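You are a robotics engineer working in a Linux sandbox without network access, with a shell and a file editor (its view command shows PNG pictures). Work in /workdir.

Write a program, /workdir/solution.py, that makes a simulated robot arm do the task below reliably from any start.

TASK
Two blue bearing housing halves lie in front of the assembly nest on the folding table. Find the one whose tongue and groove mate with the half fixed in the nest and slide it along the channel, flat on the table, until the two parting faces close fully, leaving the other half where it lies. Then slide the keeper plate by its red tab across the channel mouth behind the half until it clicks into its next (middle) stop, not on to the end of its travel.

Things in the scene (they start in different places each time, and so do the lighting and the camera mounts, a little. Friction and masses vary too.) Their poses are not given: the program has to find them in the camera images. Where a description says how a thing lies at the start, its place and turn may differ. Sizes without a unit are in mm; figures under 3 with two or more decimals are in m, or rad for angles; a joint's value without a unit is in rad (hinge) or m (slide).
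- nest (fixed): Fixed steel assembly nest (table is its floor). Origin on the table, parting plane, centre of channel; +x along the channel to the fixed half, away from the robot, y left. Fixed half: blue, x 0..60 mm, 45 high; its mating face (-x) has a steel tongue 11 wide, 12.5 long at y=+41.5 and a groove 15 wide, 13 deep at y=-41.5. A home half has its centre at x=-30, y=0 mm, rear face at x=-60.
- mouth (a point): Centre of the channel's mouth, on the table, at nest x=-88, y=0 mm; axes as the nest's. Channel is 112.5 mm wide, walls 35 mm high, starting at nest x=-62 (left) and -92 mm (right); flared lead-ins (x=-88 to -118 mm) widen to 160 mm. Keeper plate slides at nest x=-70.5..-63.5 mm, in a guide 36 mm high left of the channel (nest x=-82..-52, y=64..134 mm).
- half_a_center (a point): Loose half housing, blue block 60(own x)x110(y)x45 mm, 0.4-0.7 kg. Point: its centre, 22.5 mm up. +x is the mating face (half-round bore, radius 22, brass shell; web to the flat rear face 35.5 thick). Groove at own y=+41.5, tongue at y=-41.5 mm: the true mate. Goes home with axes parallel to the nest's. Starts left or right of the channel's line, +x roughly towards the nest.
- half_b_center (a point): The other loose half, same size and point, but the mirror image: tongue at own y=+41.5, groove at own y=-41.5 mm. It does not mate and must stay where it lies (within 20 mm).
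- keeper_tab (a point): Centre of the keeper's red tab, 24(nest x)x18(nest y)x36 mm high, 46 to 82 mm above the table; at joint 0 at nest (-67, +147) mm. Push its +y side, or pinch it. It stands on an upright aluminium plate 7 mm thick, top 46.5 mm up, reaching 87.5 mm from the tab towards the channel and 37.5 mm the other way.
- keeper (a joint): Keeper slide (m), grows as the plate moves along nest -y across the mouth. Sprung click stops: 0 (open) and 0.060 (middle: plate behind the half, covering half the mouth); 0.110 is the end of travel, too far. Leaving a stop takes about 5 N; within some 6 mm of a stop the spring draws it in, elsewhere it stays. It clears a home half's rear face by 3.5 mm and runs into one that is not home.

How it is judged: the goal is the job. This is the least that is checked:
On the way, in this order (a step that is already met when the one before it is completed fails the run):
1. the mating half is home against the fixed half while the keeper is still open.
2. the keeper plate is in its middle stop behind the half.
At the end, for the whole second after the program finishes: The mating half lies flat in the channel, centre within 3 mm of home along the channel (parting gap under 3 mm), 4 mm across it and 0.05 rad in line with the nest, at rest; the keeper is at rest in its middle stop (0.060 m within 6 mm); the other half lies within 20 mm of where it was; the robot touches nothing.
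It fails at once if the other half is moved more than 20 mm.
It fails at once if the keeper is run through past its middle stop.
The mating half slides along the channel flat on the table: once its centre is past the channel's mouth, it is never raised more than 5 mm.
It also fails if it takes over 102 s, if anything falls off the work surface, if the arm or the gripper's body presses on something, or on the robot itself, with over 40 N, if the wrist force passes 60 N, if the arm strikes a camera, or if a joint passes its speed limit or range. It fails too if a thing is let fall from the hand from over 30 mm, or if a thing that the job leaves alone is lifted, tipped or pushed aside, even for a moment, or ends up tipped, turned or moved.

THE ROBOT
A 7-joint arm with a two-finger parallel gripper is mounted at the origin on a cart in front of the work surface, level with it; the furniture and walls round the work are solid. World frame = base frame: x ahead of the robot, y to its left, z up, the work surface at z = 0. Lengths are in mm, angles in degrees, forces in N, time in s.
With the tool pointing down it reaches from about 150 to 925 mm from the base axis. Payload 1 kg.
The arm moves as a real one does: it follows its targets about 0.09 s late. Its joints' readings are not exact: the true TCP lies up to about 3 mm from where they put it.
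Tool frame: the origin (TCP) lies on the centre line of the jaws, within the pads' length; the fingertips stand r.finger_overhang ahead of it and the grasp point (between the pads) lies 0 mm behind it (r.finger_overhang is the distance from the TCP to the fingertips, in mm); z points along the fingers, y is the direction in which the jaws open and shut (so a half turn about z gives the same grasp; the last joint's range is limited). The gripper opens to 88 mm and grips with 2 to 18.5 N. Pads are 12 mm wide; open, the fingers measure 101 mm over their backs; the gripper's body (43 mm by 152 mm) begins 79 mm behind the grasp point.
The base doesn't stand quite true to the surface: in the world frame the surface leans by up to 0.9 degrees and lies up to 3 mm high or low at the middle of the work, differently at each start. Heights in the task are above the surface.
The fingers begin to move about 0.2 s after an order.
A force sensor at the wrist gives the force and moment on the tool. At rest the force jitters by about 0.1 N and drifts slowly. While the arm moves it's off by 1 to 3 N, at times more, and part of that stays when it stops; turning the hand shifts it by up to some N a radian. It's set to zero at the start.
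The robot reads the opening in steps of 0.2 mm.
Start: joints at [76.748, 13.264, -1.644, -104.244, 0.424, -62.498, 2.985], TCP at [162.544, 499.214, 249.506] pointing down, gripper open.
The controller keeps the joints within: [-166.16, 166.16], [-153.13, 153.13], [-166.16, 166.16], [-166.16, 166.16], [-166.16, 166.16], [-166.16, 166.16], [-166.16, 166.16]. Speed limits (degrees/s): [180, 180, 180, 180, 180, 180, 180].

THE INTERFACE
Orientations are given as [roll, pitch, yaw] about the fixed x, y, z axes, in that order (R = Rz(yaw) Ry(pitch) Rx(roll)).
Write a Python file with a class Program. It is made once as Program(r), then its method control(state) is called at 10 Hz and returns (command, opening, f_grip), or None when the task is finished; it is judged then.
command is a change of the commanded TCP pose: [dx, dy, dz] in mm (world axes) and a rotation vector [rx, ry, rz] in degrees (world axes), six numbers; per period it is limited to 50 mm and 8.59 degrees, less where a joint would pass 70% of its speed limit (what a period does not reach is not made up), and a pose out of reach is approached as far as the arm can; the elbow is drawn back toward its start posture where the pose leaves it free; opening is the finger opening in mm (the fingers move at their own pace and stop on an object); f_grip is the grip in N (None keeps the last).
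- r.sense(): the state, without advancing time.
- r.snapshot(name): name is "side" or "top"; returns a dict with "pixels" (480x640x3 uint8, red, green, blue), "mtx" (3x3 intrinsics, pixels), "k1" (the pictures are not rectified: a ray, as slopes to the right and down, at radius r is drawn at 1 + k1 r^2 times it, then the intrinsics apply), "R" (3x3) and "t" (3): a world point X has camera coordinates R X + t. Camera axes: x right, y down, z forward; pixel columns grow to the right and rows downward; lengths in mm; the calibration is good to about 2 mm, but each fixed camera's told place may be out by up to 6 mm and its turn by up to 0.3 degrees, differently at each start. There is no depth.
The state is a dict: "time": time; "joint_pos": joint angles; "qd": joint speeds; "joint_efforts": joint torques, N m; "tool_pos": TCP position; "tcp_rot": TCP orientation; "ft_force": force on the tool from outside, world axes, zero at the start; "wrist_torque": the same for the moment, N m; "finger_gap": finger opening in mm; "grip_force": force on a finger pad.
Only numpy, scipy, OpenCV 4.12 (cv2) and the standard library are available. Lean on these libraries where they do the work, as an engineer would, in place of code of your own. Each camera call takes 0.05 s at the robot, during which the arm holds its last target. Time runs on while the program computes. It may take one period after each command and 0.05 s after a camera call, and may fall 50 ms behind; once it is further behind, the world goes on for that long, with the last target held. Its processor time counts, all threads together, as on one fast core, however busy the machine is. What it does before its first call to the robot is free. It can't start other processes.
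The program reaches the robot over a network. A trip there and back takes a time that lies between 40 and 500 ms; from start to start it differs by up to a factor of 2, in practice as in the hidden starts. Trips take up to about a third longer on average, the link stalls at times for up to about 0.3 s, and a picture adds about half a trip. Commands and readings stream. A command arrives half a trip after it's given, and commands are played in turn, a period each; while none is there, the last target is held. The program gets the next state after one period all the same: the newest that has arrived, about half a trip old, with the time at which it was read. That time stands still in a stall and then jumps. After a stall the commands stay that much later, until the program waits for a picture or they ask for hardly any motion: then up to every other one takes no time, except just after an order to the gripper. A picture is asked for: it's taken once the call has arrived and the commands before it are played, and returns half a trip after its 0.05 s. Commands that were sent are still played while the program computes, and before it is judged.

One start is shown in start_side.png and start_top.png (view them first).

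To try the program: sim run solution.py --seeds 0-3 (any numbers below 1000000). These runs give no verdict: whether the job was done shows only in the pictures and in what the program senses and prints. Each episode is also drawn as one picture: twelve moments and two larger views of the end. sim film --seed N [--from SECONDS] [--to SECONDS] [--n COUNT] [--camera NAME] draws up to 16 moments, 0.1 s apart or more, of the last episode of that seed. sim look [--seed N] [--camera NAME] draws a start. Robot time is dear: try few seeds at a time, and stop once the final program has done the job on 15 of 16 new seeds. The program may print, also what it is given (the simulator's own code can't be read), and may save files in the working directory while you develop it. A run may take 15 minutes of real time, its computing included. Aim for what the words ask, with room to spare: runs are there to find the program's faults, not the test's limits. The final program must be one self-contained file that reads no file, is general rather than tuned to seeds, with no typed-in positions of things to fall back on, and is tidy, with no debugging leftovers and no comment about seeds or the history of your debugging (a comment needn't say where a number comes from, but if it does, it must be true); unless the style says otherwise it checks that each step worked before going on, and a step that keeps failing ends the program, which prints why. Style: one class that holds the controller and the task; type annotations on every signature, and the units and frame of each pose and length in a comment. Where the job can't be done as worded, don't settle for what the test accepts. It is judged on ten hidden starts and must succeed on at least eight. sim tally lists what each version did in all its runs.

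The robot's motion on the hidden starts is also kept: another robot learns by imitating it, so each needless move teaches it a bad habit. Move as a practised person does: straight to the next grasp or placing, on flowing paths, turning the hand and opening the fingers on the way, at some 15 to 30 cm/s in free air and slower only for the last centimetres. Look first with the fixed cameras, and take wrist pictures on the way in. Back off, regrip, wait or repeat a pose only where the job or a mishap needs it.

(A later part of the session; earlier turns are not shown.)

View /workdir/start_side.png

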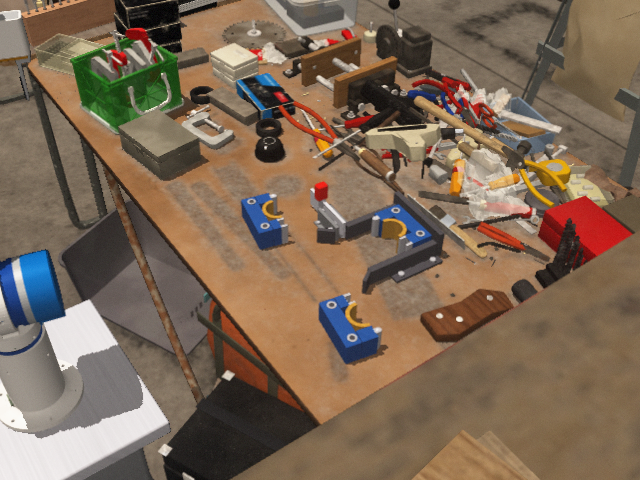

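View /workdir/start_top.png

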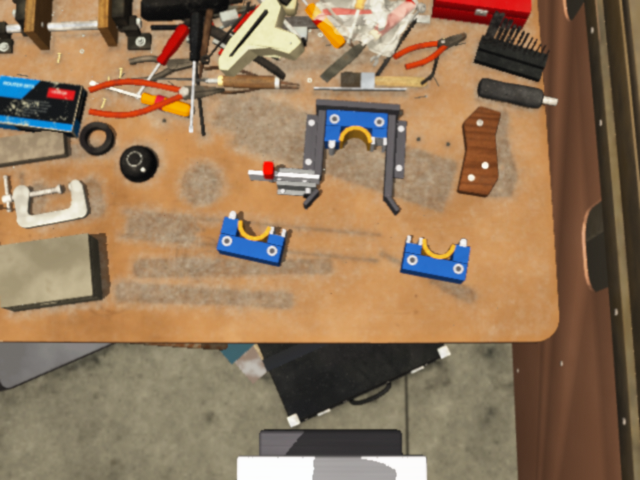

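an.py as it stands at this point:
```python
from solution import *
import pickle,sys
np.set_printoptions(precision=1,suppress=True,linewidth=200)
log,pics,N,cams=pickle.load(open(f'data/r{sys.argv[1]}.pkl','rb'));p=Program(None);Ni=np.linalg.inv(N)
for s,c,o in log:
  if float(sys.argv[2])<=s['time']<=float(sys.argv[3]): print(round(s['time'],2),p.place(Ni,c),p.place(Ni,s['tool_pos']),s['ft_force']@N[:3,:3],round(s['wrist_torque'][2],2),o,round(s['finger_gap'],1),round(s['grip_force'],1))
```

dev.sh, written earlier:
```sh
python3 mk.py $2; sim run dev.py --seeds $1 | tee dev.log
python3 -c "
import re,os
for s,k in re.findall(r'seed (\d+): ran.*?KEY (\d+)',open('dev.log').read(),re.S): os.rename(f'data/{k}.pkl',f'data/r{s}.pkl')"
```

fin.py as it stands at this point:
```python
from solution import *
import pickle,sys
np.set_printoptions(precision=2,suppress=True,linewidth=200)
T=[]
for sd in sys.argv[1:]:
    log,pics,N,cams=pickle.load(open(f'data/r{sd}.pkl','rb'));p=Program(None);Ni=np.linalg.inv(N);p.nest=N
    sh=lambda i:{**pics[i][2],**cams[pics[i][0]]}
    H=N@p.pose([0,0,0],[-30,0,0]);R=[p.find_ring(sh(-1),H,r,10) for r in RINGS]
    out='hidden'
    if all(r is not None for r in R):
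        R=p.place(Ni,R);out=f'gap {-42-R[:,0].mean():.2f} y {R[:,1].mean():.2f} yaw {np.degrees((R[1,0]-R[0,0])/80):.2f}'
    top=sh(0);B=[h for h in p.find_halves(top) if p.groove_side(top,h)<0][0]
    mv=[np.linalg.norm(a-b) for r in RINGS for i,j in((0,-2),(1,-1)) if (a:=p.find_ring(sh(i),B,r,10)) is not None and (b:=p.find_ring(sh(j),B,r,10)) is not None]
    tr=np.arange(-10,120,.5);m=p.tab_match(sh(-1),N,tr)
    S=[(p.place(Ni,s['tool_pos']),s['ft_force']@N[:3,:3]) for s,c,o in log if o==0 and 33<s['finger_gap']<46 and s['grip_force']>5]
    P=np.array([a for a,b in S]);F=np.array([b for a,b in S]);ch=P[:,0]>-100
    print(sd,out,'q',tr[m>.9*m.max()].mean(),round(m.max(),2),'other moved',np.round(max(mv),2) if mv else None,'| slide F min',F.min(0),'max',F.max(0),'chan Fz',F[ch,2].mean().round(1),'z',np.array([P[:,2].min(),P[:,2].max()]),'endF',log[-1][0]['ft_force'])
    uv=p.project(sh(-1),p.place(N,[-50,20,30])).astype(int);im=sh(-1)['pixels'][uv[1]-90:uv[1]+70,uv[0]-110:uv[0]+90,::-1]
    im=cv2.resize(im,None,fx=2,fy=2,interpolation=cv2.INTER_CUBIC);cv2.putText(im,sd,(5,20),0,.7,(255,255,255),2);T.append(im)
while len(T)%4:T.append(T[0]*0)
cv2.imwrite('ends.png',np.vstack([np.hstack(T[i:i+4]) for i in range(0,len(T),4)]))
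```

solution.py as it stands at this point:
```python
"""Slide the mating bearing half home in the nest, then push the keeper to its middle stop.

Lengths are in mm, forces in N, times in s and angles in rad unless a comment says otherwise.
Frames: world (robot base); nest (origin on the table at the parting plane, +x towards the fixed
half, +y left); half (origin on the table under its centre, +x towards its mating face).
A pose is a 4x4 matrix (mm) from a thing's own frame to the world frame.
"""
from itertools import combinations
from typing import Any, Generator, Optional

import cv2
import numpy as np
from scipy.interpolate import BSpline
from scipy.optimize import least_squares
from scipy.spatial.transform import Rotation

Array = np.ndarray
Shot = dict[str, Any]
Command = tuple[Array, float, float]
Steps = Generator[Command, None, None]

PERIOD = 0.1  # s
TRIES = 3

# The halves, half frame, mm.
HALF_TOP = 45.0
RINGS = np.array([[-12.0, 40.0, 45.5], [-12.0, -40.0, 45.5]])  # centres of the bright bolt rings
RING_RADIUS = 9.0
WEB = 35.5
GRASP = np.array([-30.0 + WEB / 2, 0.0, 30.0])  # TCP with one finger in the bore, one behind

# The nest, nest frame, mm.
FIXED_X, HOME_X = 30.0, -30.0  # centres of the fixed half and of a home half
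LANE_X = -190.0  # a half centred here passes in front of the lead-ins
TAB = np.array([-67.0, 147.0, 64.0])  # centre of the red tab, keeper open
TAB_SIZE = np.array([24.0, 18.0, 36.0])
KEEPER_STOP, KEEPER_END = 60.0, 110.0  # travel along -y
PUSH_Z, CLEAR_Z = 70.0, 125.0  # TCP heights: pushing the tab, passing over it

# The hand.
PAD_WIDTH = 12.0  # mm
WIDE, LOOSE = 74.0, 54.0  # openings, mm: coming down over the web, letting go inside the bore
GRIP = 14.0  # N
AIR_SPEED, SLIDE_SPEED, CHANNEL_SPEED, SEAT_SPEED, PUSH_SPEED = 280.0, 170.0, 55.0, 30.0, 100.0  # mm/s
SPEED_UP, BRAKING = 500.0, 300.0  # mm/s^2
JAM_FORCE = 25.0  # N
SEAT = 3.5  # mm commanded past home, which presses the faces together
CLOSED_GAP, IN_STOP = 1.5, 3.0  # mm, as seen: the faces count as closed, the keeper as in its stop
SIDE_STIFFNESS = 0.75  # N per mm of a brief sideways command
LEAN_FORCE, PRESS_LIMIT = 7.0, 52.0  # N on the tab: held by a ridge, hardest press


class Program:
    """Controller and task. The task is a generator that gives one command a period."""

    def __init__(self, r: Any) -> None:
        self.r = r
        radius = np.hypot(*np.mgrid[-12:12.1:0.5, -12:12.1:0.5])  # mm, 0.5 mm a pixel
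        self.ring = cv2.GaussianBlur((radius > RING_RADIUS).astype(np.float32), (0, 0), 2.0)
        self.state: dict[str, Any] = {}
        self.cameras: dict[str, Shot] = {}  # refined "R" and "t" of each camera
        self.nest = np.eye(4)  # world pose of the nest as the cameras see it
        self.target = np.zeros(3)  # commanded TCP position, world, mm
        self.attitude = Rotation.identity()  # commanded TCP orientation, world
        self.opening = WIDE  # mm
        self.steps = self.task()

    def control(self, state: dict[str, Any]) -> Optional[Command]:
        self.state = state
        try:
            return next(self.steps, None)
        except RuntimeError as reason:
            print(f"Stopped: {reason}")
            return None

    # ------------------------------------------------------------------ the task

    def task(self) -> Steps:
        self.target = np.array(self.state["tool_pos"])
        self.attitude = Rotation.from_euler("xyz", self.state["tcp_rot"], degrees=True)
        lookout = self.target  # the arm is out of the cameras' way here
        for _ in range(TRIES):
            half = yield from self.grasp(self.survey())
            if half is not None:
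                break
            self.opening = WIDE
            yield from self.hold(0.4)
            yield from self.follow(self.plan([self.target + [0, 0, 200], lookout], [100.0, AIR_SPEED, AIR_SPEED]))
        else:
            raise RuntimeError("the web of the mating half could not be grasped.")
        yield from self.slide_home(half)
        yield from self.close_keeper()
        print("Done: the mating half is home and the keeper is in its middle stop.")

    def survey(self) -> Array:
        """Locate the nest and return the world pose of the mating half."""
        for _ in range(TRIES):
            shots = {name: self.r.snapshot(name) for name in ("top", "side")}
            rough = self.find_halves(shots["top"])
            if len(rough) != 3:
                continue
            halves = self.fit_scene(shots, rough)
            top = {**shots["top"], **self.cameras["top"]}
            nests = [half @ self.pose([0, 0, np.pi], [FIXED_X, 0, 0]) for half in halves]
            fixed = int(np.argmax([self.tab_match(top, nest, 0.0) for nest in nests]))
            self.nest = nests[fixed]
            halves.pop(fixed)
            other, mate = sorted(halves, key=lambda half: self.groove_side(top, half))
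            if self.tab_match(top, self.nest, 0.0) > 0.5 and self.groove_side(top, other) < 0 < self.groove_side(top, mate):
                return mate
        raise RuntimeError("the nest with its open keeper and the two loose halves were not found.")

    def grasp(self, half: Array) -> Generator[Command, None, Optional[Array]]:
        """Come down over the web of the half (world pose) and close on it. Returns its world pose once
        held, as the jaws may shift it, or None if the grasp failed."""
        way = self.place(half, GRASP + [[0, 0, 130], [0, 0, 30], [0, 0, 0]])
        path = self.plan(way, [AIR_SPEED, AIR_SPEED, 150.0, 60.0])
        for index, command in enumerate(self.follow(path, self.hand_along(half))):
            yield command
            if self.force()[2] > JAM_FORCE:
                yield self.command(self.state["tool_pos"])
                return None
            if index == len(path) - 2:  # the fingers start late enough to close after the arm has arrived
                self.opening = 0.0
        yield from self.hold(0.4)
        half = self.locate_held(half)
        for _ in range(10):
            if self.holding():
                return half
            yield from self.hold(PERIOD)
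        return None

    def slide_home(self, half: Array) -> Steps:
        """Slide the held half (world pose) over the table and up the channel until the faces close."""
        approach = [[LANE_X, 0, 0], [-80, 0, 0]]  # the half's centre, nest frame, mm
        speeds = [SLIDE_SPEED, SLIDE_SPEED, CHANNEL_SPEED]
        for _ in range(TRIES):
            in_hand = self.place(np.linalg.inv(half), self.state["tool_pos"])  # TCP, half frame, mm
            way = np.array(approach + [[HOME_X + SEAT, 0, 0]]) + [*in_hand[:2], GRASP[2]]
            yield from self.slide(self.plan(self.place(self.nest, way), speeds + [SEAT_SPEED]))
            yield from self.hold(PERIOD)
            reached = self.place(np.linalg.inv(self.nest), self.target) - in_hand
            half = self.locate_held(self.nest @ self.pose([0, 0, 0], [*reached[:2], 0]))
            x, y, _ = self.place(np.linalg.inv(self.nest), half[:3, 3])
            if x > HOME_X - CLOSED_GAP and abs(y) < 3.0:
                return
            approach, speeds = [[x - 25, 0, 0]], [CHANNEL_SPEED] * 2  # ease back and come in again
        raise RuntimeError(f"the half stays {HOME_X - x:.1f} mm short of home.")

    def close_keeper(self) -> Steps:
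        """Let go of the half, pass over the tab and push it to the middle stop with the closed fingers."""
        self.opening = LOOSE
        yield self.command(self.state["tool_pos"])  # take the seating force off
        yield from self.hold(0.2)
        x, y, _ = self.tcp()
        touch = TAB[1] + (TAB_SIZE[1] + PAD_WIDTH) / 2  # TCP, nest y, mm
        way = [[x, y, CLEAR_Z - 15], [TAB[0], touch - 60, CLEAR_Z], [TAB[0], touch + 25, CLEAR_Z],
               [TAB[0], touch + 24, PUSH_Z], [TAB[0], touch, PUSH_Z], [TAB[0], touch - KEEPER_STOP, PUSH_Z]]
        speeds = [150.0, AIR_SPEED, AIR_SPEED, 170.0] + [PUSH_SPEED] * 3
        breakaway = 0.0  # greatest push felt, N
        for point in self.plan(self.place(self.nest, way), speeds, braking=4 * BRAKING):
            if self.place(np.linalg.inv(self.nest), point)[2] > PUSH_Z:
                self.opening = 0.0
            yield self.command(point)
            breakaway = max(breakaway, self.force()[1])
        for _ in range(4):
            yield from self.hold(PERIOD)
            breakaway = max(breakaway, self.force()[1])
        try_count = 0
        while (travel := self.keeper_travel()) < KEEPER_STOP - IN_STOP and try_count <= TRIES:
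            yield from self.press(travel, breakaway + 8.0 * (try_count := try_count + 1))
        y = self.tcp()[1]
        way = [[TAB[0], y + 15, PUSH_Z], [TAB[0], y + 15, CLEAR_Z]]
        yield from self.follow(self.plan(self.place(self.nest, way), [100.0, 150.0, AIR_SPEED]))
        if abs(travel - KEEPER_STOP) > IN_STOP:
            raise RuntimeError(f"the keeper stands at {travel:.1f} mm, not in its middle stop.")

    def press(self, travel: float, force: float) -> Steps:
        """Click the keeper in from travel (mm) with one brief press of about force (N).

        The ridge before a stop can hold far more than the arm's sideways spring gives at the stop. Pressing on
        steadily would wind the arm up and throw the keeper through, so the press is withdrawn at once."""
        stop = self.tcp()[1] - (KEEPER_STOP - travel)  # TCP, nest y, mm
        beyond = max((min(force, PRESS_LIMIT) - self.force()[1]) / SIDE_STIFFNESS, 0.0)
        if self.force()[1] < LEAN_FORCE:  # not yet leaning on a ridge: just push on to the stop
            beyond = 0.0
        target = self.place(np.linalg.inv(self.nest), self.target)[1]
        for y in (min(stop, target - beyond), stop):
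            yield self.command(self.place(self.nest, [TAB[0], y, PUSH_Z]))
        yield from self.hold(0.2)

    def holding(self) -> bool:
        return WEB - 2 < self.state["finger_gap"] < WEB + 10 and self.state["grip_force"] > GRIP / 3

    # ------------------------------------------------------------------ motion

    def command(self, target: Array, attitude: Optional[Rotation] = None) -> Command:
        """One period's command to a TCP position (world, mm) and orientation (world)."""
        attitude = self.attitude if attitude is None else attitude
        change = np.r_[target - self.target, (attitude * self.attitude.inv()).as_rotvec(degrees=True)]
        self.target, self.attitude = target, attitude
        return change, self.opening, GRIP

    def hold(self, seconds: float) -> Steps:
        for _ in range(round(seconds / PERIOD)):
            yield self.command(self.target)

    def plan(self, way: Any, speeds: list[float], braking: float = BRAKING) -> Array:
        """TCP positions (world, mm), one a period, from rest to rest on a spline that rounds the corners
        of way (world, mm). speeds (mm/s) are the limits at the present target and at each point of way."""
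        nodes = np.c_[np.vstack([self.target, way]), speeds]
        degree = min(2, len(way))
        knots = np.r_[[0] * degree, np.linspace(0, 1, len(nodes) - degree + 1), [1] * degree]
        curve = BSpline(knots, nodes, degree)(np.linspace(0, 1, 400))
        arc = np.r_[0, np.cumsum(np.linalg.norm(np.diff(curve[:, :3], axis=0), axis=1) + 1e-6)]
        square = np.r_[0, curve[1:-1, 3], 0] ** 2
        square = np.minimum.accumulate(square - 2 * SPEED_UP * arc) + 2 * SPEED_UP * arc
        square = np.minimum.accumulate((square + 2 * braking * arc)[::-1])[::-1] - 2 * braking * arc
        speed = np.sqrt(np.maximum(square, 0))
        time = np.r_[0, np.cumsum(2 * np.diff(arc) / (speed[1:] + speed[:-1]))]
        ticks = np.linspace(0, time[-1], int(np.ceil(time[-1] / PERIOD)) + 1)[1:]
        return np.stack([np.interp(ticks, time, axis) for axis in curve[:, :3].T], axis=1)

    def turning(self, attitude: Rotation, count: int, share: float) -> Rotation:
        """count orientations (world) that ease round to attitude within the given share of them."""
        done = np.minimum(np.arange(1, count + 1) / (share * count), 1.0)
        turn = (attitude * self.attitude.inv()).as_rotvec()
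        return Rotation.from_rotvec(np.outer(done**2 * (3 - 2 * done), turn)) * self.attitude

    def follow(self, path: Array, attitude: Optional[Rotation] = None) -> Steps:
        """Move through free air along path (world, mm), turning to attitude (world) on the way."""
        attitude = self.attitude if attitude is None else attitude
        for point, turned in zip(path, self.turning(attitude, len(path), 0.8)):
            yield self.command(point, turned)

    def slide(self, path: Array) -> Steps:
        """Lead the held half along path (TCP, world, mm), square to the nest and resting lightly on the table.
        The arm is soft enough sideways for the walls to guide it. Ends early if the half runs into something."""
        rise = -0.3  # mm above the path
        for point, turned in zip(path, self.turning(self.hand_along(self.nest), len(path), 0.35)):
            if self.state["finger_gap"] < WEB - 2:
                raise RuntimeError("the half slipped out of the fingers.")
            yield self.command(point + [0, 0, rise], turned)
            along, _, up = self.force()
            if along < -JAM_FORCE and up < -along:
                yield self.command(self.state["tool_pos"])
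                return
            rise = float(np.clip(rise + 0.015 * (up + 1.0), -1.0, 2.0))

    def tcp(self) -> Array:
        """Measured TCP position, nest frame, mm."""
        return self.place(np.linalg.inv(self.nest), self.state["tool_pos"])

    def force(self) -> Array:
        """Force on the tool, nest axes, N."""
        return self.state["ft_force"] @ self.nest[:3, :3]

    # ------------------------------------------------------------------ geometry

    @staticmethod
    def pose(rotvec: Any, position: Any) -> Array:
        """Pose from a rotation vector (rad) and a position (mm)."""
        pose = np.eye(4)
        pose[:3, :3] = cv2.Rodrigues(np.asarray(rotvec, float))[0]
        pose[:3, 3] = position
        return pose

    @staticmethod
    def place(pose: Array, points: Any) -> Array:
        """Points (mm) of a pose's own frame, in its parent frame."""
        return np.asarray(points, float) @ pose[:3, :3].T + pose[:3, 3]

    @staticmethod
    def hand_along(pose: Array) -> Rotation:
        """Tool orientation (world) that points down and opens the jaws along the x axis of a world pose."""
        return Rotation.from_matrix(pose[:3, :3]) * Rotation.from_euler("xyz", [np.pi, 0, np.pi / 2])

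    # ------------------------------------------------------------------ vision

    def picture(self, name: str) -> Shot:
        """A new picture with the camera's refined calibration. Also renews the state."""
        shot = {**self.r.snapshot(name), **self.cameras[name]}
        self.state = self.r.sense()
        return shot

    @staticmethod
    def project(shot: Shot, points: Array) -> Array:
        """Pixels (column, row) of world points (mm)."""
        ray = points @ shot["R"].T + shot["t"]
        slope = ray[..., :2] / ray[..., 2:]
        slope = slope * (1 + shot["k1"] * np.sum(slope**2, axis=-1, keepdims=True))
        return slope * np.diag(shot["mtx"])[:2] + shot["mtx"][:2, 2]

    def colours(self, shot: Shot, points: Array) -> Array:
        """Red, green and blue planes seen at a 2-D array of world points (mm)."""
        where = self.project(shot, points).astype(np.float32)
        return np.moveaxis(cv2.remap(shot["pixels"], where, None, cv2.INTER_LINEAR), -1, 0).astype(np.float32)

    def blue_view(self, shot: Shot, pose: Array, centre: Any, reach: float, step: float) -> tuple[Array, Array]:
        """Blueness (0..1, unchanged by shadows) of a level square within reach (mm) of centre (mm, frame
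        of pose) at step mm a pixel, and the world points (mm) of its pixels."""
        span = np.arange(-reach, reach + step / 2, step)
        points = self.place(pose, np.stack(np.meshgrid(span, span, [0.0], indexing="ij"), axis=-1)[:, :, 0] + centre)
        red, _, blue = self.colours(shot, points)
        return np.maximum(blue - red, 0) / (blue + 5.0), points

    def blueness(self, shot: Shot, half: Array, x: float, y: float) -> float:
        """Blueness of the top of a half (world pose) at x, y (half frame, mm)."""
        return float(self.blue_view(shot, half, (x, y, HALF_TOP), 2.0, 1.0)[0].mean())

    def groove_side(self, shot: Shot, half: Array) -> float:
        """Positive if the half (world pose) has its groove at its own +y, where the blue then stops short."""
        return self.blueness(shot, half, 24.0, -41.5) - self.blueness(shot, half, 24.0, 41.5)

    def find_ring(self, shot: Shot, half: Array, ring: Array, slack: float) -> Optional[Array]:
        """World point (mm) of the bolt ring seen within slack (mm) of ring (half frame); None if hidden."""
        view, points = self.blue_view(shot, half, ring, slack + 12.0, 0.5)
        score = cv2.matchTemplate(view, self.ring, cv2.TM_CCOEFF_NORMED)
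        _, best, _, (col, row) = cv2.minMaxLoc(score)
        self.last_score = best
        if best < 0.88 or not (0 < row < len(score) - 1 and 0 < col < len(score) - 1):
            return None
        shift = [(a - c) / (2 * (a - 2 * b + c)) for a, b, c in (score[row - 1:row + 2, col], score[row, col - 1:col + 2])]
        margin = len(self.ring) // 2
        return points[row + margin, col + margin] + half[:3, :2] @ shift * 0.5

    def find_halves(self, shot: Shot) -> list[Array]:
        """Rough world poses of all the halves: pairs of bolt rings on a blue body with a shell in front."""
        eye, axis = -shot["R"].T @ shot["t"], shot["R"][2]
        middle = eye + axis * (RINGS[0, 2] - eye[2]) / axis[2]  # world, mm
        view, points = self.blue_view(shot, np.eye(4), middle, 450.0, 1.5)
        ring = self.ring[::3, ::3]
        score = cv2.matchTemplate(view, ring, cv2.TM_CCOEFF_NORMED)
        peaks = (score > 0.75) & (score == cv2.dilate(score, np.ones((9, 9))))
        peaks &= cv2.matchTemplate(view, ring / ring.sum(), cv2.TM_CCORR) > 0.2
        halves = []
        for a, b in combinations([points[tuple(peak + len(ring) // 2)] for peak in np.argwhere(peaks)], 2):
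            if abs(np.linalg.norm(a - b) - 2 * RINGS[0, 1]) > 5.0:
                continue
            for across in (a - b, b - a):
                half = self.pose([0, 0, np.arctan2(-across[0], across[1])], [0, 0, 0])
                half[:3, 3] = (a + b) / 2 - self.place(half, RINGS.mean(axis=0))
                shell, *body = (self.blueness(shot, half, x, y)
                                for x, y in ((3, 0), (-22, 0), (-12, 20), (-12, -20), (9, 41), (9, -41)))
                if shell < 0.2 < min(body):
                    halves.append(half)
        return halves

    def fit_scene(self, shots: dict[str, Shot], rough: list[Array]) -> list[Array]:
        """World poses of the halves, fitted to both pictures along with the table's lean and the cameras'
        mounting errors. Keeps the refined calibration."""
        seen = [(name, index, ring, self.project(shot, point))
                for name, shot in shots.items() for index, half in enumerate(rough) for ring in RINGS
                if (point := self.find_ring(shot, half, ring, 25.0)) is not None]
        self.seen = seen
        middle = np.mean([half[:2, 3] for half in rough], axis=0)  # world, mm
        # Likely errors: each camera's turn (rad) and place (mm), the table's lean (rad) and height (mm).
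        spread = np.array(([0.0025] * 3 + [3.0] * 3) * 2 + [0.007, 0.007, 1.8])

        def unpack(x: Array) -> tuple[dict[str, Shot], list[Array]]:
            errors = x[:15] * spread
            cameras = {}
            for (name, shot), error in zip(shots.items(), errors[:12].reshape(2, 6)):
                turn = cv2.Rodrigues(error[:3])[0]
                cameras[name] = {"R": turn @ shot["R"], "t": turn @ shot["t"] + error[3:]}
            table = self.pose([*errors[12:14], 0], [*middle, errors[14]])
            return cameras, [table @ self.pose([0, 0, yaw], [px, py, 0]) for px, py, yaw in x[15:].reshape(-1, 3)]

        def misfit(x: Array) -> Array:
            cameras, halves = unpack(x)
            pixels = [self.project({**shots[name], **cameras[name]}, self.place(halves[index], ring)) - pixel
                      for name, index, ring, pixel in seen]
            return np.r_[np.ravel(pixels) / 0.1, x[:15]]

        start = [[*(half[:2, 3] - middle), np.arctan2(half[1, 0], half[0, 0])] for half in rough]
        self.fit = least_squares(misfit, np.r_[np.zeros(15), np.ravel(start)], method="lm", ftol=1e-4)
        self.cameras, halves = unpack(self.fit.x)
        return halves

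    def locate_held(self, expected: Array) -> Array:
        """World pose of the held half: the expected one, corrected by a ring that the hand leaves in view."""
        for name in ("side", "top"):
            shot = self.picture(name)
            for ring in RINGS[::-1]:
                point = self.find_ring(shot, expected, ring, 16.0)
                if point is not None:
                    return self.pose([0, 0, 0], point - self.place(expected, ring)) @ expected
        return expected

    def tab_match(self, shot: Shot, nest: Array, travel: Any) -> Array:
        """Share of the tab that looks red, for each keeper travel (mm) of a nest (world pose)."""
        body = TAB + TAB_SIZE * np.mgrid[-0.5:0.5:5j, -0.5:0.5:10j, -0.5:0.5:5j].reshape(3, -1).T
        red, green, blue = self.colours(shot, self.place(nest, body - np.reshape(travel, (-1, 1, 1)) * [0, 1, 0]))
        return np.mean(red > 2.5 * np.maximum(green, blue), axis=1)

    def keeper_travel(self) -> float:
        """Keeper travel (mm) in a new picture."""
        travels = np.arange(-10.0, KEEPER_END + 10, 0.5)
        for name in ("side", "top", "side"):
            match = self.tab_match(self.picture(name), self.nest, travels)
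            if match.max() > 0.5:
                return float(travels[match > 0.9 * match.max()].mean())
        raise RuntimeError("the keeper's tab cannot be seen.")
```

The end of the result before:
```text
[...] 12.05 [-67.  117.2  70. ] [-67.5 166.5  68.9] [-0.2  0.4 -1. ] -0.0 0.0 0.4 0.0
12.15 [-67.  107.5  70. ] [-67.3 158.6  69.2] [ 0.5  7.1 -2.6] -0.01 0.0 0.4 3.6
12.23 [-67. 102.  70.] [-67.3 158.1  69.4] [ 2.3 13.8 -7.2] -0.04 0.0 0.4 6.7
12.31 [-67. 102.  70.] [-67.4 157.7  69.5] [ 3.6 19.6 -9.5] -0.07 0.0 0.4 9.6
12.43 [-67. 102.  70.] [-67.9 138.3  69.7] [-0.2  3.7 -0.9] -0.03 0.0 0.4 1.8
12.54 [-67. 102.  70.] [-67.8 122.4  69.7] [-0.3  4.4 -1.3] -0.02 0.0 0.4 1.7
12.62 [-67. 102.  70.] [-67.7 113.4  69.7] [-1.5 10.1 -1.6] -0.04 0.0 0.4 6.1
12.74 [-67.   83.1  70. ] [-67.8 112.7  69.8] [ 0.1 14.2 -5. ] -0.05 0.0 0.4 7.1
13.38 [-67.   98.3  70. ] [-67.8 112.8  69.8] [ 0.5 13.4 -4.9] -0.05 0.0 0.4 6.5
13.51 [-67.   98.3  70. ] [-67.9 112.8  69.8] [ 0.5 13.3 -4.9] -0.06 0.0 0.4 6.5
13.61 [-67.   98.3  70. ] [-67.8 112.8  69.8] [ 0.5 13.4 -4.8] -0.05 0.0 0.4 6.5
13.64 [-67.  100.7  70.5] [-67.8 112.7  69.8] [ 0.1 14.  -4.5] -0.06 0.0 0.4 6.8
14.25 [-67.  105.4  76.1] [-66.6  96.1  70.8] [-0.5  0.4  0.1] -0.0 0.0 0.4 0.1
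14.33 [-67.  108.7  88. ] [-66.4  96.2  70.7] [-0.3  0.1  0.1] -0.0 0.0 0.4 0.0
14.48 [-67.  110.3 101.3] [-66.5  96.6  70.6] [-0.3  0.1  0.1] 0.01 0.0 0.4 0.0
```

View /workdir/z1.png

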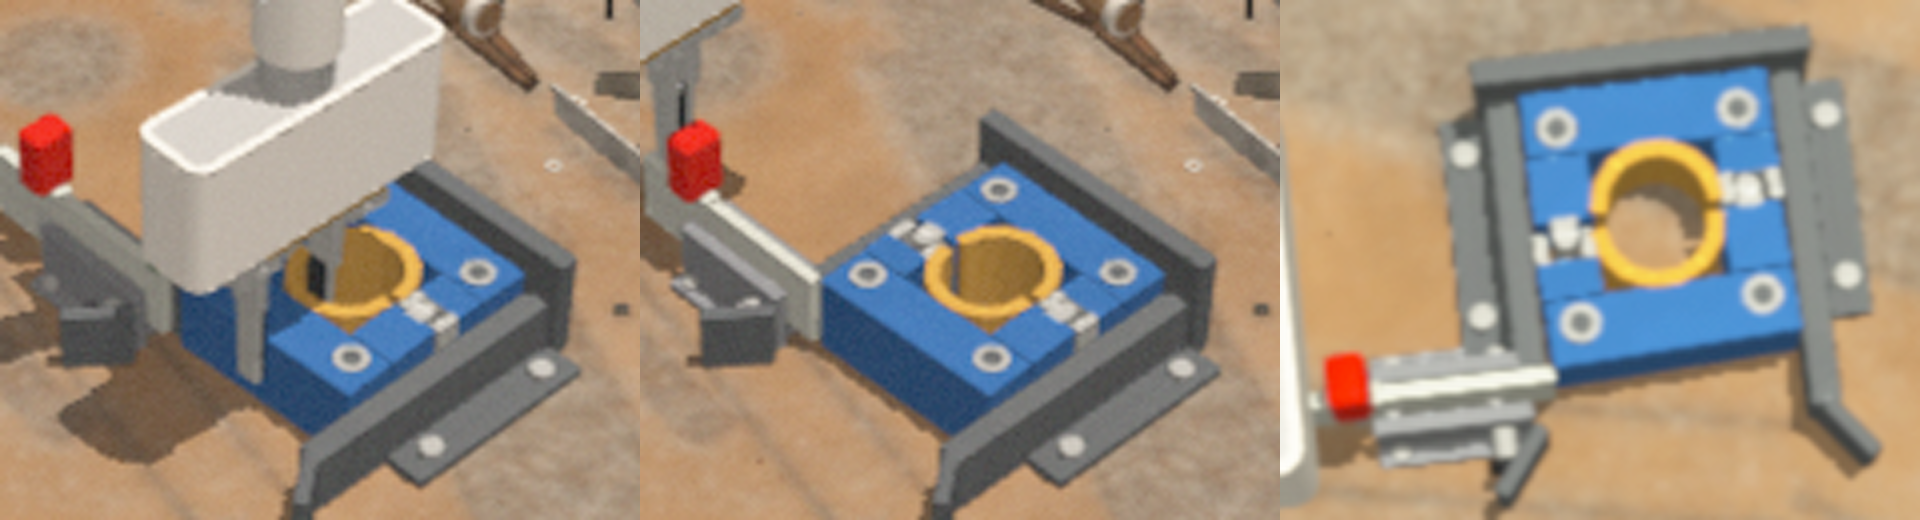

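```bash
cd /workdir; cat > k_t.py <<'E'
    def go(s,pts,v,att=None):
        yield from s.follow(s.plan(s.place(s.nest,pts),[v]*(len(pts)+1),1000),att)
    def task(s):
        s.target = np.array(s.state["tool_pos"])
        s.attitude = Rotation.from_euler("xyz", s.state["tcp_rot"], degrees=True)
        s.survey();s.opening=0.
        yield from s.go([[-67,180,200],[-67,180,70]],300,s.hand_along(s.nest))
        yield from s.go([[-67,102,70]],100)
        yield from s.hold(.3)
        q=s.keeper_travel();c=s.tcp()[1]+q;print('base',q,c,s.force(),max(l[0]['ft_force'][1] for l in s.log))
        for a in (60+AA,BB,BB): yield s.command(s.place(s.nest,[-67,c-a,70]))
        yield from s.hold(.1)
        print('A',AA,'back',BB,'->',s.keeper_travel(),s.force())
E
t(){ sed "s/AA/$2/g;s/BB/$3/g" k_t.py > f_k.py; bash dev.sh $1 f_k.py | grep -E "base|back|peaks"; }; t 3 18 45; t 3 30 45; t 3 11 45; t 1 24 45; t 1 36 45
```

```text
  peaks (forces smoothed over 0.04 s; joint_speed as a share of its limit): {'wrist_N': 20.34, 'joint_speed': 0.29}
    base 46.0 161.1595098387504 [-1.84 15.7   0.89] 19.286381046281246
    A 18 back 45 -> 60.0 [-0.19  0.19 -0.09]
  peaks (forces smoothed over 0.04 s; joint_speed as a share of its limit): {'wrist_N': 20.34, 'joint_speed': 0.29}
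    base 46.0 161.1595098387504 [-1.84 15.7   0.89] 19.286381046281246
    A 30 back 45 -> 80.75 [-0.21  0.22 -0.09]
  peaks (forces smoothed over 0.04 s; joint_speed as a share of its limit): {'wrist_N': 20.42, 'joint_speed': 0.29}
    base 46.0 161.1595098387504 [-1.84 15.7   0.89] 19.286381046281246
    A 11 back 45 -> 60.25 [-0.19  0.16 -0.09]
  peaks (forces smoothed over 0.04 s; joint_speed as a share of its limit): {'wrist_N': 35.06, 'joint_speed': 0.3}
    base 45.5 157.8392716752835 [-1.54 12.71  2.8 ] 29.167403873983822
    A 24 back 45 -> 47.5 [0.09 1.12 0.37]
  peaks (forces smoothed over 0.04 s; joint_speed as a share of its limit): {'wrist_N': 39.56, 'joint_speed': 0.3}
    base 45.5 157.8392716752835 [-1.54 12.71  2.8 ] 29.167403873983822
    A 36 back 45 -> 60.0 [ 0.07  0.11 -0.01]
```

```bash
cd /workdir; python3 - <<'E'
s=open('solution.py').read()
a=s.index('PERIOD = 0.1');b=s.index('class Program')
s=s[:a]+'''PERIOD = 0.1  # s
TRIES = 3

# The halves: half frame, mm.
HALF_TOP = 45.0
RINGS = np.array([[-12.0, 40.0, 45.5], [-12.0, -40.0, 45.5]])  # centres of the bright bolt rings
RING_RADIUS = 9.0
WEB = 35.5
GRASP = np.array([-30.0 + WEB / 2, 0.0, 30.0])  # TCP with one finger in the bore and one behind

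# The nest: nest frame, mm.
FIXED_X, HOME_X = 30.0, -30.0  # centres of the fixed half and of a home half
MOUTH_X = -88.0
LANE_X = -190.0  # a half centred here passes in front of the lead-ins
SKIM = 3.0  # height at which the half is brought to the lead-ins
SEAT = 4.5  # the push is commanded this far past home, which presses the faces together
CLOSED_GAP = 1.5  # widest parting gap, as seen, that counts as closed
TAB = np.array([-67.0, 147.0, 64.0])  # centre of the red tab, keeper open
TAB_SIZE = np.array([24.0, 18.0, 36.0])
PUSH_Z, CLEAR_Z = 70.0, 125.0  # TCP heights for pushing the tab and for passing over it

# Keeper travel along nest -y, mm.
KEEPER_RIDGE, KEEPER_STOP, KEEPER_END = 45.0, 60.0, 110.0  # a ridge leads into the middle stop
IN_STOP = (58.0, 65.0)  # as seen

# The hand and arm.
PAD_WIDTH = 12.0  # mm
WIDE, LOOSE = 74.0, 48.0  # openings, mm: coming down over the web, pushing it with the rear finger
GRIP = 18.0  # N
AIR_SPEED, CARRY_SPEED, CHANNEL_SPEED, SEAT_SPEED, PUSH_SPEED = 280.0, 190.0, 60.0, 35.0, 100.0  # mm/s
SPEED_UP, BRAKING = 500.0, 300.0  # mm/s^2
SIDE_STIFFNESS = 0.8  # N/mm, of the arm across the channel
JAM_FORCE = 25.0  # N: the hand or the half has run into something
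LEAN_FORCE, PRESS_STEP, PRESS_LIMIT = 7.0, 7.0, 50.0  # N on the tab: held by a ridge, extra per press, most


'''+s[b:]
a=s.index('        lookout = self.target');b=s.index('    def survey(')
s=s[:a]+'''        half = self.survey()
        for _ in range(TRIES):
            held = yield from self.grasp(half)
            if held is not None:
                yield from self.slide_home(held)
            yield from self.go_behind_tab()
            half, gap = self.inspect(half)
            if gap < CLOSED_GAP:
                break
            print(f"The half is {gap:.1f} mm short of home.")
            yield from self.follow(self.plan([self.target + [0, 0, CLEAR_Z - PUSH_Z]], [AIR_SPEED] * 2))
        else:
            raise RuntimeError("the mating half could not be brought home.")
        yield from self.close_keeper()
        print("Done: the mating half is home and the keeper is in its middle stop.")

'''+s[b:]
a=s.index('    def grasp(');b=s.index('    # ------------------------------------------------------------------ motion')
s=s[:a]+'''    def grasp(self, half: Array) -> Generator[Command, None, Optional[Array]]:
        """Come down over the web of the half (world pose) and close on it. Returns its world pose once
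        held, as the jaws may shift it, or None if the grasp failed."""
        self.opening = WIDE
        way = self.place(half, GRASP + [[0, 0, 130], [0, 0, 30], [0, 0, 0]])
        path = self.plan(way, [AIR_SPEED, AIR_SPEED, 150.0, 60.0])
        for index, command in enumerate(self.follow(path, self.hand_along(half))):
            yield command
            if self.force()[2] > JAM_FORCE:
                yield self.command(self.state["tool_pos"])
                return None
            if index == len(path) - 2:  # the fingers start late enough to close after the arm has arrived
                self.opening = 0.0
        yield from self.hold(0.4)
        shot = self.picture("side")
        near_ring = self.find_ring(shot, half, RINGS[1], 16.0)  # the hand hides the far one
        if near_ring is not None:
            half = self.pose([0, 0, 0], near_ring - self.place(half, RINGS[1])) @ half
        for _ in range(10):
            if WEB - 2 < self.state["finger_gap"] < WEB + 10 and self.state["grip_force"] > GRIP / 3:
                return half
            yield from self.hold(PERIOD)
        self.opening = WIDE
        yield from self.hold(0.3)
        return None

    def slide_home(self, half: Array) -> Steps:
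        """Bring the held half (world pose) to the channel and slide it up to the fixed half.

        It skims the table as far as the lead-ins, since dragging it sideways twists it in the jaws. Once
        the walls hold it the jaws ease off and the rear finger pushes, so it lies flat and squares itself."""
        in_hand = self.place(np.linalg.inv(half), self.state["tool_pos"])  # TCP, half frame, mm
        in_hand[2] = GRASP[2]
        start_x = self.in_nest(half[:3, 3])[0]
        # Way of the half's centre, nest frame, mm. One that is stuck in the channel is drawn back a little first.
        way = np.array([[min(LANE_X if start_x < MOUTH_X - 50 else np.inf, start_x - 15), 0, 0],
                        [-75.0, 0, 0], [HOME_X + (LOOSE - WEB) / 2 + SEAT, 0, 0]])
        path = self.plan(self.place(self.nest, way + in_hand), [CARRY_SPEED, CARRY_SPEED, CHANNEL_SPEED, SEAT_SPEED])
        for index, (point, turned) in enumerate(zip(path, self.turning(self.hand_along(self.nest), len(path), 0.35))):
            x = self.in_nest(point)[0] - in_hand[0]
            lift = SKIM * np.clip(min((index + 1) / 2, (MOUTH_X - 12 - x) / 35), 0, 1)
            if x > MOUTH_X - 5 and x >= start_x:
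                self.opening = LOOSE
            yield self.command(point + [0, 0, lift], turned)
            if self.force()[0] < -JAM_FORCE:
                self.opening = LOOSE
                yield self.command(self.state["tool_pos"])
                break
        yield from self.hold(0.2)

    def go_behind_tab(self) -> Steps:
        """Draw back from the half, rise, pass over the tab and come down behind it with closed fingers."""
        x, y, _ = self.in_nest(self.target)
        x -= SEAT + 4.0
        behind = TAB[1] + (TAB_SIZE[1] + PAD_WIDTH) / 2 + 16.0
        way = [[x, y, GRASP[2]], [x, y, CLEAR_Z - 10], [TAB[0], behind - 70, CLEAR_Z],
               [TAB[0], behind + 4, CLEAR_Z], [TAB[0], behind, PUSH_Z]]
        path = self.plan(self.place(self.nest, way), [60.0, 100.0, AIR_SPEED, AIR_SPEED, 170.0, 100.0])
        for point, command in zip(path, self.follow(path, self.hand_along(self.nest))):
            yield command
            if self.in_nest(point)[2] > PUSH_Z:
                self.opening = 0.0

    def inspect(self, last_seen: Array) -> tuple[Array, float]:
        """World pose of the mating half, now that the hand is off it, and its parting gap (mm) at the wider end."""
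        home = self.nest @ self.pose([0, 0, 0], [HOME_X, 0, 0])
        for name in ("side", "top", "side"):
            shot = self.picture(name)
            for half in chain([home], self.loose_mates(shot)):
                rings = [self.find_ring(shot, half, ring, 6.0) for ring in RINGS]
                if all(ring is not None for ring in rings):
                    left, right = self.in_nest(np.array(rings))
                    gap = HOME_X + RINGS[0, 0] - min(left[0], right[0])
                    return self.nest @ self.half_between(left, right), float(gap)
        raise RuntimeError("the mating half cannot be seen.")

    def close_keeper(self) -> Steps:
        """From behind the tab, push the keeper into its middle stop, then lift the hand clear."""
        touch = TAB[1] + (TAB_SIZE[1] + PAD_WIDTH) / 2  # TCP, nest y, mm, against the open keeper's tab
        breakaway = 0.0  # the push that it took to leave the first stop, N
        for command in self.push_to(touch - KEEPER_STOP):
            yield command
            breakaway = max(breakaway, self.force()[1])
        travel = self.keeper_travel()
        touch = self.in_nest(self.state["tool_pos"])[1] + travel
        for _ in range(2 * TRIES):
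            if travel > IN_STOP[0]:
                break
            if self.force()[1] > LEAN_FORCE:
                breakaway = min(max(breakaway, self.force()[1]) + PRESS_STEP, PRESS_LIMIT)
                yield from self.press(breakaway, touch - KEEPER_RIDGE)
            else:
                yield from self.push_to(touch - KEEPER_STOP)
            travel = self.keeper_travel()
        clear = max(touch - travel + 8.0, self.in_nest(self.target)[1])
        way = [[TAB[0], clear, PUSH_Z], [TAB[0], clear + 5, CLEAR_Z]]
        yield from self.follow(self.plan(self.place(self.nest, way), [100.0, 150.0, AIR_SPEED]))
        if not IN_STOP[0] < travel < IN_STOP[1]:
            raise RuntimeError(f"the keeper stands at {travel:.1f} mm, not in its middle stop.")

    def push_to(self, y: float) -> Steps:
        """One stroke along the keeper to TCP y (nest frame, mm); the arm is given time to catch up."""
        end = self.place(self.nest, [[TAB[0], y, PUSH_Z]])
        yield from self.follow(self.plan(end, [PUSH_SPEED] * 2, braking=4 * BRAKING))
        yield from self.hold(0.3)

    def press(self, force: float, back_y: float) -> Steps:
        """Click the keeper over the ridge with one brief press of about force (N), ending at TCP back_y
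        (nest frame, mm). A steady push would wind up the arm, which is soft sideways, and the jump that
        follows could throw the keeper through the stop."""
        peak_y = self.in_nest(self.target)[1] - max(force - self.force()[1], 0.0) / SIDE_STIFFNESS
        for y in (peak_y, min(back_y, peak_y + 48.0), back_y):  # a command is limited to 50 mm
            yield self.command(self.place(self.nest, [TAB[0], y, PUSH_Z]))

'''+s[b:]
a=s.index('    def slide(self');b=s.index('    def force(')
s=s[:a]+s[b:]
s=s.replace('''    @staticmethod
    def hand_along(''','''    def in_nest(self, points: Array) -> Array:
        """World points (mm) in the nest frame."""
        return self.place(np.linalg.inv(self.nest), points)

    def half_between(self, left: Array, right: Array) -> Array:
        """Pose of a level half from the centres (mm) of its left and right rings, in their frame."""
        half = self.pose([0, 0, np.arctan2(right[0] - left[0], left[1] - right[1])], [0, 0, 0])
        half[:3, 3] = (left + right) / 2 - self.place(half, RINGS.mean(axis=0))
        return half

    @staticmethod
    def hand_along(''')
s=s.replace('''            for across in (a - b, b - a):
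                half = self.pose([0, 0, np.arctan2(-across[0], across[1])], [0, 0, 0])
                half[:3, 3] = (a + b) / 2 - self.place(half, RINGS.mean(axis=0))
''','''            for half in (self.half_between(a, b), self.half_between(b, a)):
''')
a=s.index('    def locate_held(');b=s.index('    def tab_match(')
s=s[:a]+'''    def loose_mates(self, shot: Shot) -> Generator[Array, None, None]:
        """Rough world poses of the halves that face the fixed half and are not the one to be left alone."""
        for half in self.find_halves(shot):
            if half[:3, 0] @ self.nest[:3, 0] > 0 and np.linalg.norm(half[:3, 3] - self.other[:3, 3]) > 40.0:
                yield half

'''+s[b:]
s=s.replace('import combinations','import chain, combinations').replace('def inspect(self, last_seen: Array)','def inspect(self)').replace('self.inspect(half)','self.inspect()')
s=s.replace('''            other, mate = sorted(halves, key=lambda half: self.groove_side(top, half))
            if self.tab_match(top, self.nest, 0.0) > 0.5 and self.groove_side(top, other) < 0 < self.groove_side(top, mate):
''','''            self.other, mate = sorted(halves, key=lambda half: self.groove_side(top, half))
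            distinct = self.groove_side(top, self.other) < 0 < self.groove_side(top, mate)
            if distinct and self.tab_match(top, self.nest, 0.0) > 0.4:
''').replace('''        self.target = np.zeros(3)''','''        self.other = np.eye(4)  # world pose of the half that does not mate
        self.target = np.zeros(3)''')
s=s.replace('''        way = np.array([[min(LANE_X if start_x < MOUTH_X - 50 else np.inf, start_x - 15), 0, 0],
                        [-75.0, 0, 0], [HOME_X + (LOOSE - WEB) / 2 + SEAT, 0, 0]])
        path = self.plan(self.place(self.nest, way + in_hand), [CARRY_SPEED, CARRY_SPEED, CHANNEL_SPEED, SEAT_SPEED])
''','''        if start_x < MOUTH_X - 30:
            way, speeds = [[LANE_X, 0, 0], [MOUTH_X + 10, 0, 0]], [CARRY_SPEED, CARRY_SPEED, CHANNEL_SPEED]
        else:
            way, speeds = [[start_x - 30, 0, 0]], [CHANNEL_SPEED] * 2
        way.append([HOME_X + (LOOSE - WEB) / 2 + SEAT, 0, 0])
        path = self.plan(self.place(self.nest, way + in_hand), speeds + [SEAT_SPEED])
''').replace('x > MOUTH_X - 5 and x >= start_x','x > MOUTH_X - 5 and x > start_x')
s=s.replace('red > 2.5 *','red > 2.2 *')
open('solution.py','w').write(s)
E
cat > f_log.py <<'E'
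    def grasp(s,e):
        h=yield from super().grasp(e);print('held',round(s.state['time'],1),None if h is None else (np.linalg.inv(e)@h)[:2,3],round(s.last_score,2),'gap',round(s.state['finger_gap'],1));return h
    def inspect(s):
        h,g=super().inspect();print('gap',round(s.state['time'],1),round(g,2),s.in_nest(h[:3,3]),round(s.last_score,2));return h,g
    def keeper_travel(s):
        q=super().keeper_travel();print('q',round(s.state['time'],1),q,'contact',round(s.in_nest(s.state['tool_pos'])[1]+q,1),s.force());return q
    def press(s,f,y):
        print('press',round(f,1));yield from super().press(f,y)
E
sed -i "s/if o==0 and 33<s\['finger_gap'\]<46 and s\['grip_force'\]>5/if 33<s['finger_gap']<50 and p.place(Ni,s['tool_pos'])[2]<35/" fin.py
bash dev.sh 0-3 f_log.py | grep -v -E "KEY|drawn|printed"; python3 fin.py 0 1 2 3;  python3 an.py 1 4 10
```

```text
seed 0: ran (17.3 s, 0.12 s of it while the program computed)
  peaks (forces smoothed over 0.04 s; joint_speed as a share of its limit): {'wrist_N': 20.6, 'joint_speed': 0.34}
    held 5.6 [-0.24 -0.19] 0.98 gap 36.6
    gap 11.4 0.05 [-30.04  -1.01  -0.  ] 0.98
    q 13.2 45.5 contact 158.3 [ 0.21 13.33 -3.71]
    press 22.3
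    q 14.0 59.5 contact 169.0 [-0.5  -0.03  0.24]
    Done: the mating half is home and the keeper is in its middle stop.
seed 1: ran (15.81 s, 0.12 s of it while the program computed)
  peaks (forces smoothed over 0.04 s; joint_speed as a share of its limit): {'wrist_N': 36.37, 'joint_speed': 0.32}
    held 4.6 [-0.16 -0.  ] 0.98 gap 36.6
    gap 10.3 0.3 [-30.24  -0.99   0.  ] 0.98
    q 12.0 45.5 contact 157.9 [-1.34 13.35  0.45]
    press 38.2
    q 12.8 60.0 contact 170.2 [0.01 0.1  0.24]
    Done: the mating half is home and the keeper is in its middle stop.
seed 2: ran (16.31 s, 0.12 s of it while the program computed)
  peaks (forces smoothed over 0.04 s; joint_speed as a share of its limit): {'wrist_N': 30.23, 'joint_speed': 0.28}
    held 4.8 [ 0.4  -0.42] 0.95 gap 37.0
    gap 10.6 -0.0 [-29.96  -0.37   0.  ] 0.97
    q 12.4 46.0 contact 157.0 [-1.94 12.44  2.73]
    press 32.0
    q 13.2 60.5 contact 169.4 [ 0.07 -0.04 -0.06]
    Done: the mating half is home and the keeper is in its middle stop.
seed 3: ran (16.75 s, 0.12 s of it while the program computed)
  peaks (forces smoothed over 0.04 s; joint_speed as a share of its limit): {'wrist_N': 21.1, 'joint_speed': 0.31}
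    held 4.8 [-0.1   0.12] 0.98 gap 35.4
    gap 10.7 -0.02 [-29.84   0.34   0.  ] 0.98
    q 12.6 46.25 contact 161.5 [-1.73 16.81 -2.08]
    press 26.8
    q 13.4 60.25 contact 173.2 [-0.04 -0.36  0.06]
    Done: the mating half is home and the keeper is in its middle stop.
4 run
0 gap 0.09 y -1.02 yaw 0.09 q 59.25 0.78 other moved 0.03 | slide F min [-13.48  -1.74  -7.13] max [ 1.36  1.36 10.24] chan Fz 3.9 z [29.62 33.72] endF [0.1  0.81 0.87]
1 gap 0.24 y -0.98 yaw -0.07 q 60.0 0.81 other moved 0.01 | slide F min [-14.19  -1.35  -6.93] max [ 1.76  2.04 12.59] chan Fz 3.4 z [29.93 33.84] endF [ 0.09 -0.15  0.83]
2 gap 0.05 y -0.52 yaw 0.07 q 60.5 0.8 other moved 0.36 | slide F min [-13.78  -1.73  -5.17] max [ 1.25  1.1  11.99] chan Fz 3.5 z [29.68 34.43] endF [-0.08  0.26  0.24]
3 gap -0.15 y 0.37 yaw -0.18 q 60.25 0.82 other moved 0.02 | slide F min [-11.92  -1.13  -7.07] max [1.   1.15 9.37] chan Fz 3.3 z [30.33 34.16] endF [-0.06 -0.16 -0.25]
4.03 [-197.3  162.    30. ] [-197.2  161.8   31.7] [ 0.2  0.7 -0.3] 0.0 0.0 74.0 0.0
4.14 [-197.4  159.6   31.5] [-197.1  161.9   30.6] [0.4 0.5 0.1] -0.01 0.0 72.6 0.0
4.67 [-197.6  152.5   33. ] [-197.1  162.    30. ] [ 1.5  0.3 -3.7] 0.02 0.0 36.6 16.4
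4.75 [-197.7  140.7   33. ] [-197.2  162.    30. ] [ 1.5  0.6 -3.7] 0.02 0.0 36.6 16.4
4.87 [-197.5  124.1   33. ] [-197.7  161.9   30.1] [ 1.1  0.9 -4.4] 0.04 0.0 36.6 16.2
4.97 [-196.9  105.8   33. ] [-198.9  159.9   30.9] [-0.2  0.3 -5.4] -0.01 0.0 36.6 16.5
5.08 [-195.5   87.7   33. ] [-198.9  153.2   32.4] [-0.2  1.4 -5.4] -0.01 0.0 36.6 16.5
5.16 [-193.3   69.9   33. ] [-198.5  145.    33. ] [ 0.1 -1.3 -5.1] -0.0 0.0 36.6 16.6
5.27 [-190.    52.7   33. ] [-198.1  134.1   33.1] [ 0.8  1.2 -6.5] 0.0 0.0 36.6 16.5
5.38 [-185.3   36.3   33. ] [-197.5  115.6   33.1] [-0.2  0.2 -6.9] -0.01 0.0 36.6 16.6
5.47 [-178.6   21.4   33. ] [-196.9   98.5   33.3] [ 0.1  0.3 -5.4] 0.0 0.0 36.6 16.6
5.56 [-169.2    9.3   33. ] [-196.4   81.8   33.5] [ 1.8 -0.1 -4.7] -0.0 0.0 36.6 16.6
5.65 [-157.2    1.9   33. ] [-194.2   65.6   33.6] [ 1.2  0.3 -6.3] -0.01 0.0 36.6 16.6
5.78 [-144.7   -0.    32.8] [-189.3   44.5   33.7] [ 0.1  1.1 -5.8] -0.01 0.0 36.6 16.6
5.88 [-133.3   -0.    31.8] [-183.8   28.5   33.7] [-0.   0.3 -5.4] -0.0 0.0 36.6 16.6
5.92 [-123.   -0.   31.] [-180.4   20.7   33.8] [-0.8  0.6 -6.5] -0.01 0.0 36.6 16.6
6.06 [-113.7   -0.    30.2] [-167.3    5.1   33.8] [ 0.1 -0.9 -4.3] -0.01 0.0 36.6 16.6
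6.16 [-105.2   -0.    30. ] [-153.8    0.    33.7] [ 1.   0.2 -5.8] -0.01 0.0 36.6 16.6
6.27 [-97.4  -0.   30. ] [-139.6   -0.4   33. ] [ 0.4  0.2 -4.5] -0.0 48.0 36.6 16.6
6.36 [-90.2  -0.   30. ] [-130.1    0.3   31.9] [ 0.1  0.7 -5.8] -0.0 48.0 36.6 16.6
6.47 [-83.6  -0.   30. ] [-119.9    0.5   30.8] [ 0.2  0.2 -5.9] -0.0 48.0 36.6 16.6
6.56 [-77.4  -0.   30. ] [-111.7    0.4   30.3] [-0.8  0.9 -3.9] -0.04 48.0 36.6 16.8
6.67 [-71.6  -0.   30. ] [-102.7    0.1   30.3] [-1.1 -0.2 -3.7] -0.04 48.0 36.6 16.8
6.77 [-66.2  -0.   30. ] [-94.8  -0.1  30.5] [-0.7 -0.  -1.1] -0.02 48.0 37.2 1.5
6.87 [-61.2  -0.   30. ] [-88.7  -0.2  30.5] [-2.5  0.9 -1.1] -0.0 48.0 46.2 1.6
6.97 [-56.4  -0.   30. ] [-82.6  -0.4  30.5] [-4.6  1.   0.8] -0.02 48.0 47.8 1.9
7.08 [-51.9  -0.   30. ] [-75.   -0.3  30.6] [-2.6  0.4 -0.2] -0.01 48.0 48.0 1.4
7.15 [-47.6  -0.   30. ] [-70.6  -0.2  30.5] [-3.3  1.3 -0.1] -0.01 48.0 48.0 1.7
7.28 [-43.5  -0.   30. ] [-64.7  -0.3  30.5] [-4.6 -0.3  1.3] -0.02 48.0 48.0 2.4
7.38 [-39.6  -0.   30. ] [-59.5  -0.4  30.5] [-4.9  0.1  1.5] -0.01 48.0 48.0 2.3
7.47 [-35.9  -0.   30. ] [-54.5  -0.3  30.5] [-4.3  0.2  2.2] -0.02 48.0 48.0 2.2
7.58 [-32.5  -0.   30. ] [-50.2  -0.2  30.5] [-5.3  0.2  2.3] -0.02 48.0 48.0 2.6
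7.66 [-31.  -0.  30.] [-46.8  -0.3  30.5] [-5.6 -0.2  2.7] -0.02 48.0 48.0 2.6
7.77 [-31.  -0.  30.] [-42.3  -0.2  30.5] [-4.8 -0.3  2.7] -0.02 48.0 48.0 2.5
7.88 [-31.  -0.  30.] [-38.2  -0.2  30.5] [-4.9  0.5  2.1] -0.01 48.0 48.0 2.5
7.97 [-33.2  -0.   30.8] [-36.8  -0.4  30.3] [-10.2   1.2   8.4] -0.05 48.0 48.2 5.3
8.03 [-36.5  -0.   36.8] [-36.8  -0.4  30.2] [-12.4   1.9  10.5] -0.06 48.0 48.2 6.3
8.17 [-38.5  -0.   47.9] [-36.8  -0.5  30.1] [-14.    2.   12.6] -0.06 48.0 48.2 7.2
8.28 [-39.4  -0.   62.3] [-36.8  -0.5  29.9] [-14.2   1.9  11.8] -0.06 48.0 48.2 7.1
8.37 [-39.7   0.5  80.3] [-36.8  -0.5  29.9] [-12.9   1.7  10.1] -0.06 48.0 48.2 6.5
8.47 [-41.7   8.5 100.4] [-36.   -1.2  31.6] [-3.7 -0.1 -4.3] 0.01 0.0 48.0 2.0
8.56 [-46.8  28.5 114.5] [-36.1  -0.1  38.1] [-1.9  0.7 -2.3] -0.0 0.0 48.0 1.0
8.63 [-53.2  53.9 120. ] [-36.3   0.3  47.9] [ 0.2  0.8 -0.4] -0.01 0.0 48.0 0.0
8.75 [-59.3  80.  122.2] [-37.2   0.3  66.8] [ 0.7  0.  -0.3] -0.01 0.0 48.0 0.0
8.84 [-63.9 105.7 123.9] [-37.8   1.5  83.7] [ 0.7 -1.4  0.1] -0.0 0.0 48.0 0.0
8.94 [-66.4 129.4 124.8] [-39.6  10.1 102.9] [-0.9  0.1 -1.2] -0.01 0.0 48.0 0.0
9.07 [-67.  150.3 124.7] [-44.6  37.2 120.3] [-0.1 -0.3  0. ] -0.0 0.0 32.2 0.0
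9.18 [-67.  166.7 117.5] [-51.3  63.6 124.4] [0.8 0.6 0.1] -0.01 0.0 14.0 0.0
9.26 [-67.  174.9 104.6] [-56.6  85.9 125.9] [0.9 0.4 0.4] -0.01 0.0 2.8 0.0
9.36 [-67.  177.7  92.4] [-60.8 111.3 127.2] [-0.3 -0.6  0.2] -0.0 0.0 0.4 0.0
9.47 [-67.  178.4  82.6] [-62.8 136.4 127.9] [-0.4  1.2 -0.2] -0.01 0.0 0.4 0.0
9.57 [-67.  178.3  75.6] [-63.5 156.1 126.1] [0.4 1.1 1.1] -0.0 0.0 0.4 0.0
9.66 [-67.  178.1  71.4] [-62.6 169.3 118.8] [ 0.4 -0.2  0.3] -0.01 0.0 0.4 0.0
9.78 [-67. 178.  70.] [-64.6 176.4 101.9] [ 0.  -0.2  0.9] 0.0 0.0 0.4 0.0
9.87 [-67. 176.  70.] [-66.  177.6  90. ] [0.9 0.2 0.4] 0.01 0.0 0.4 0.0
```

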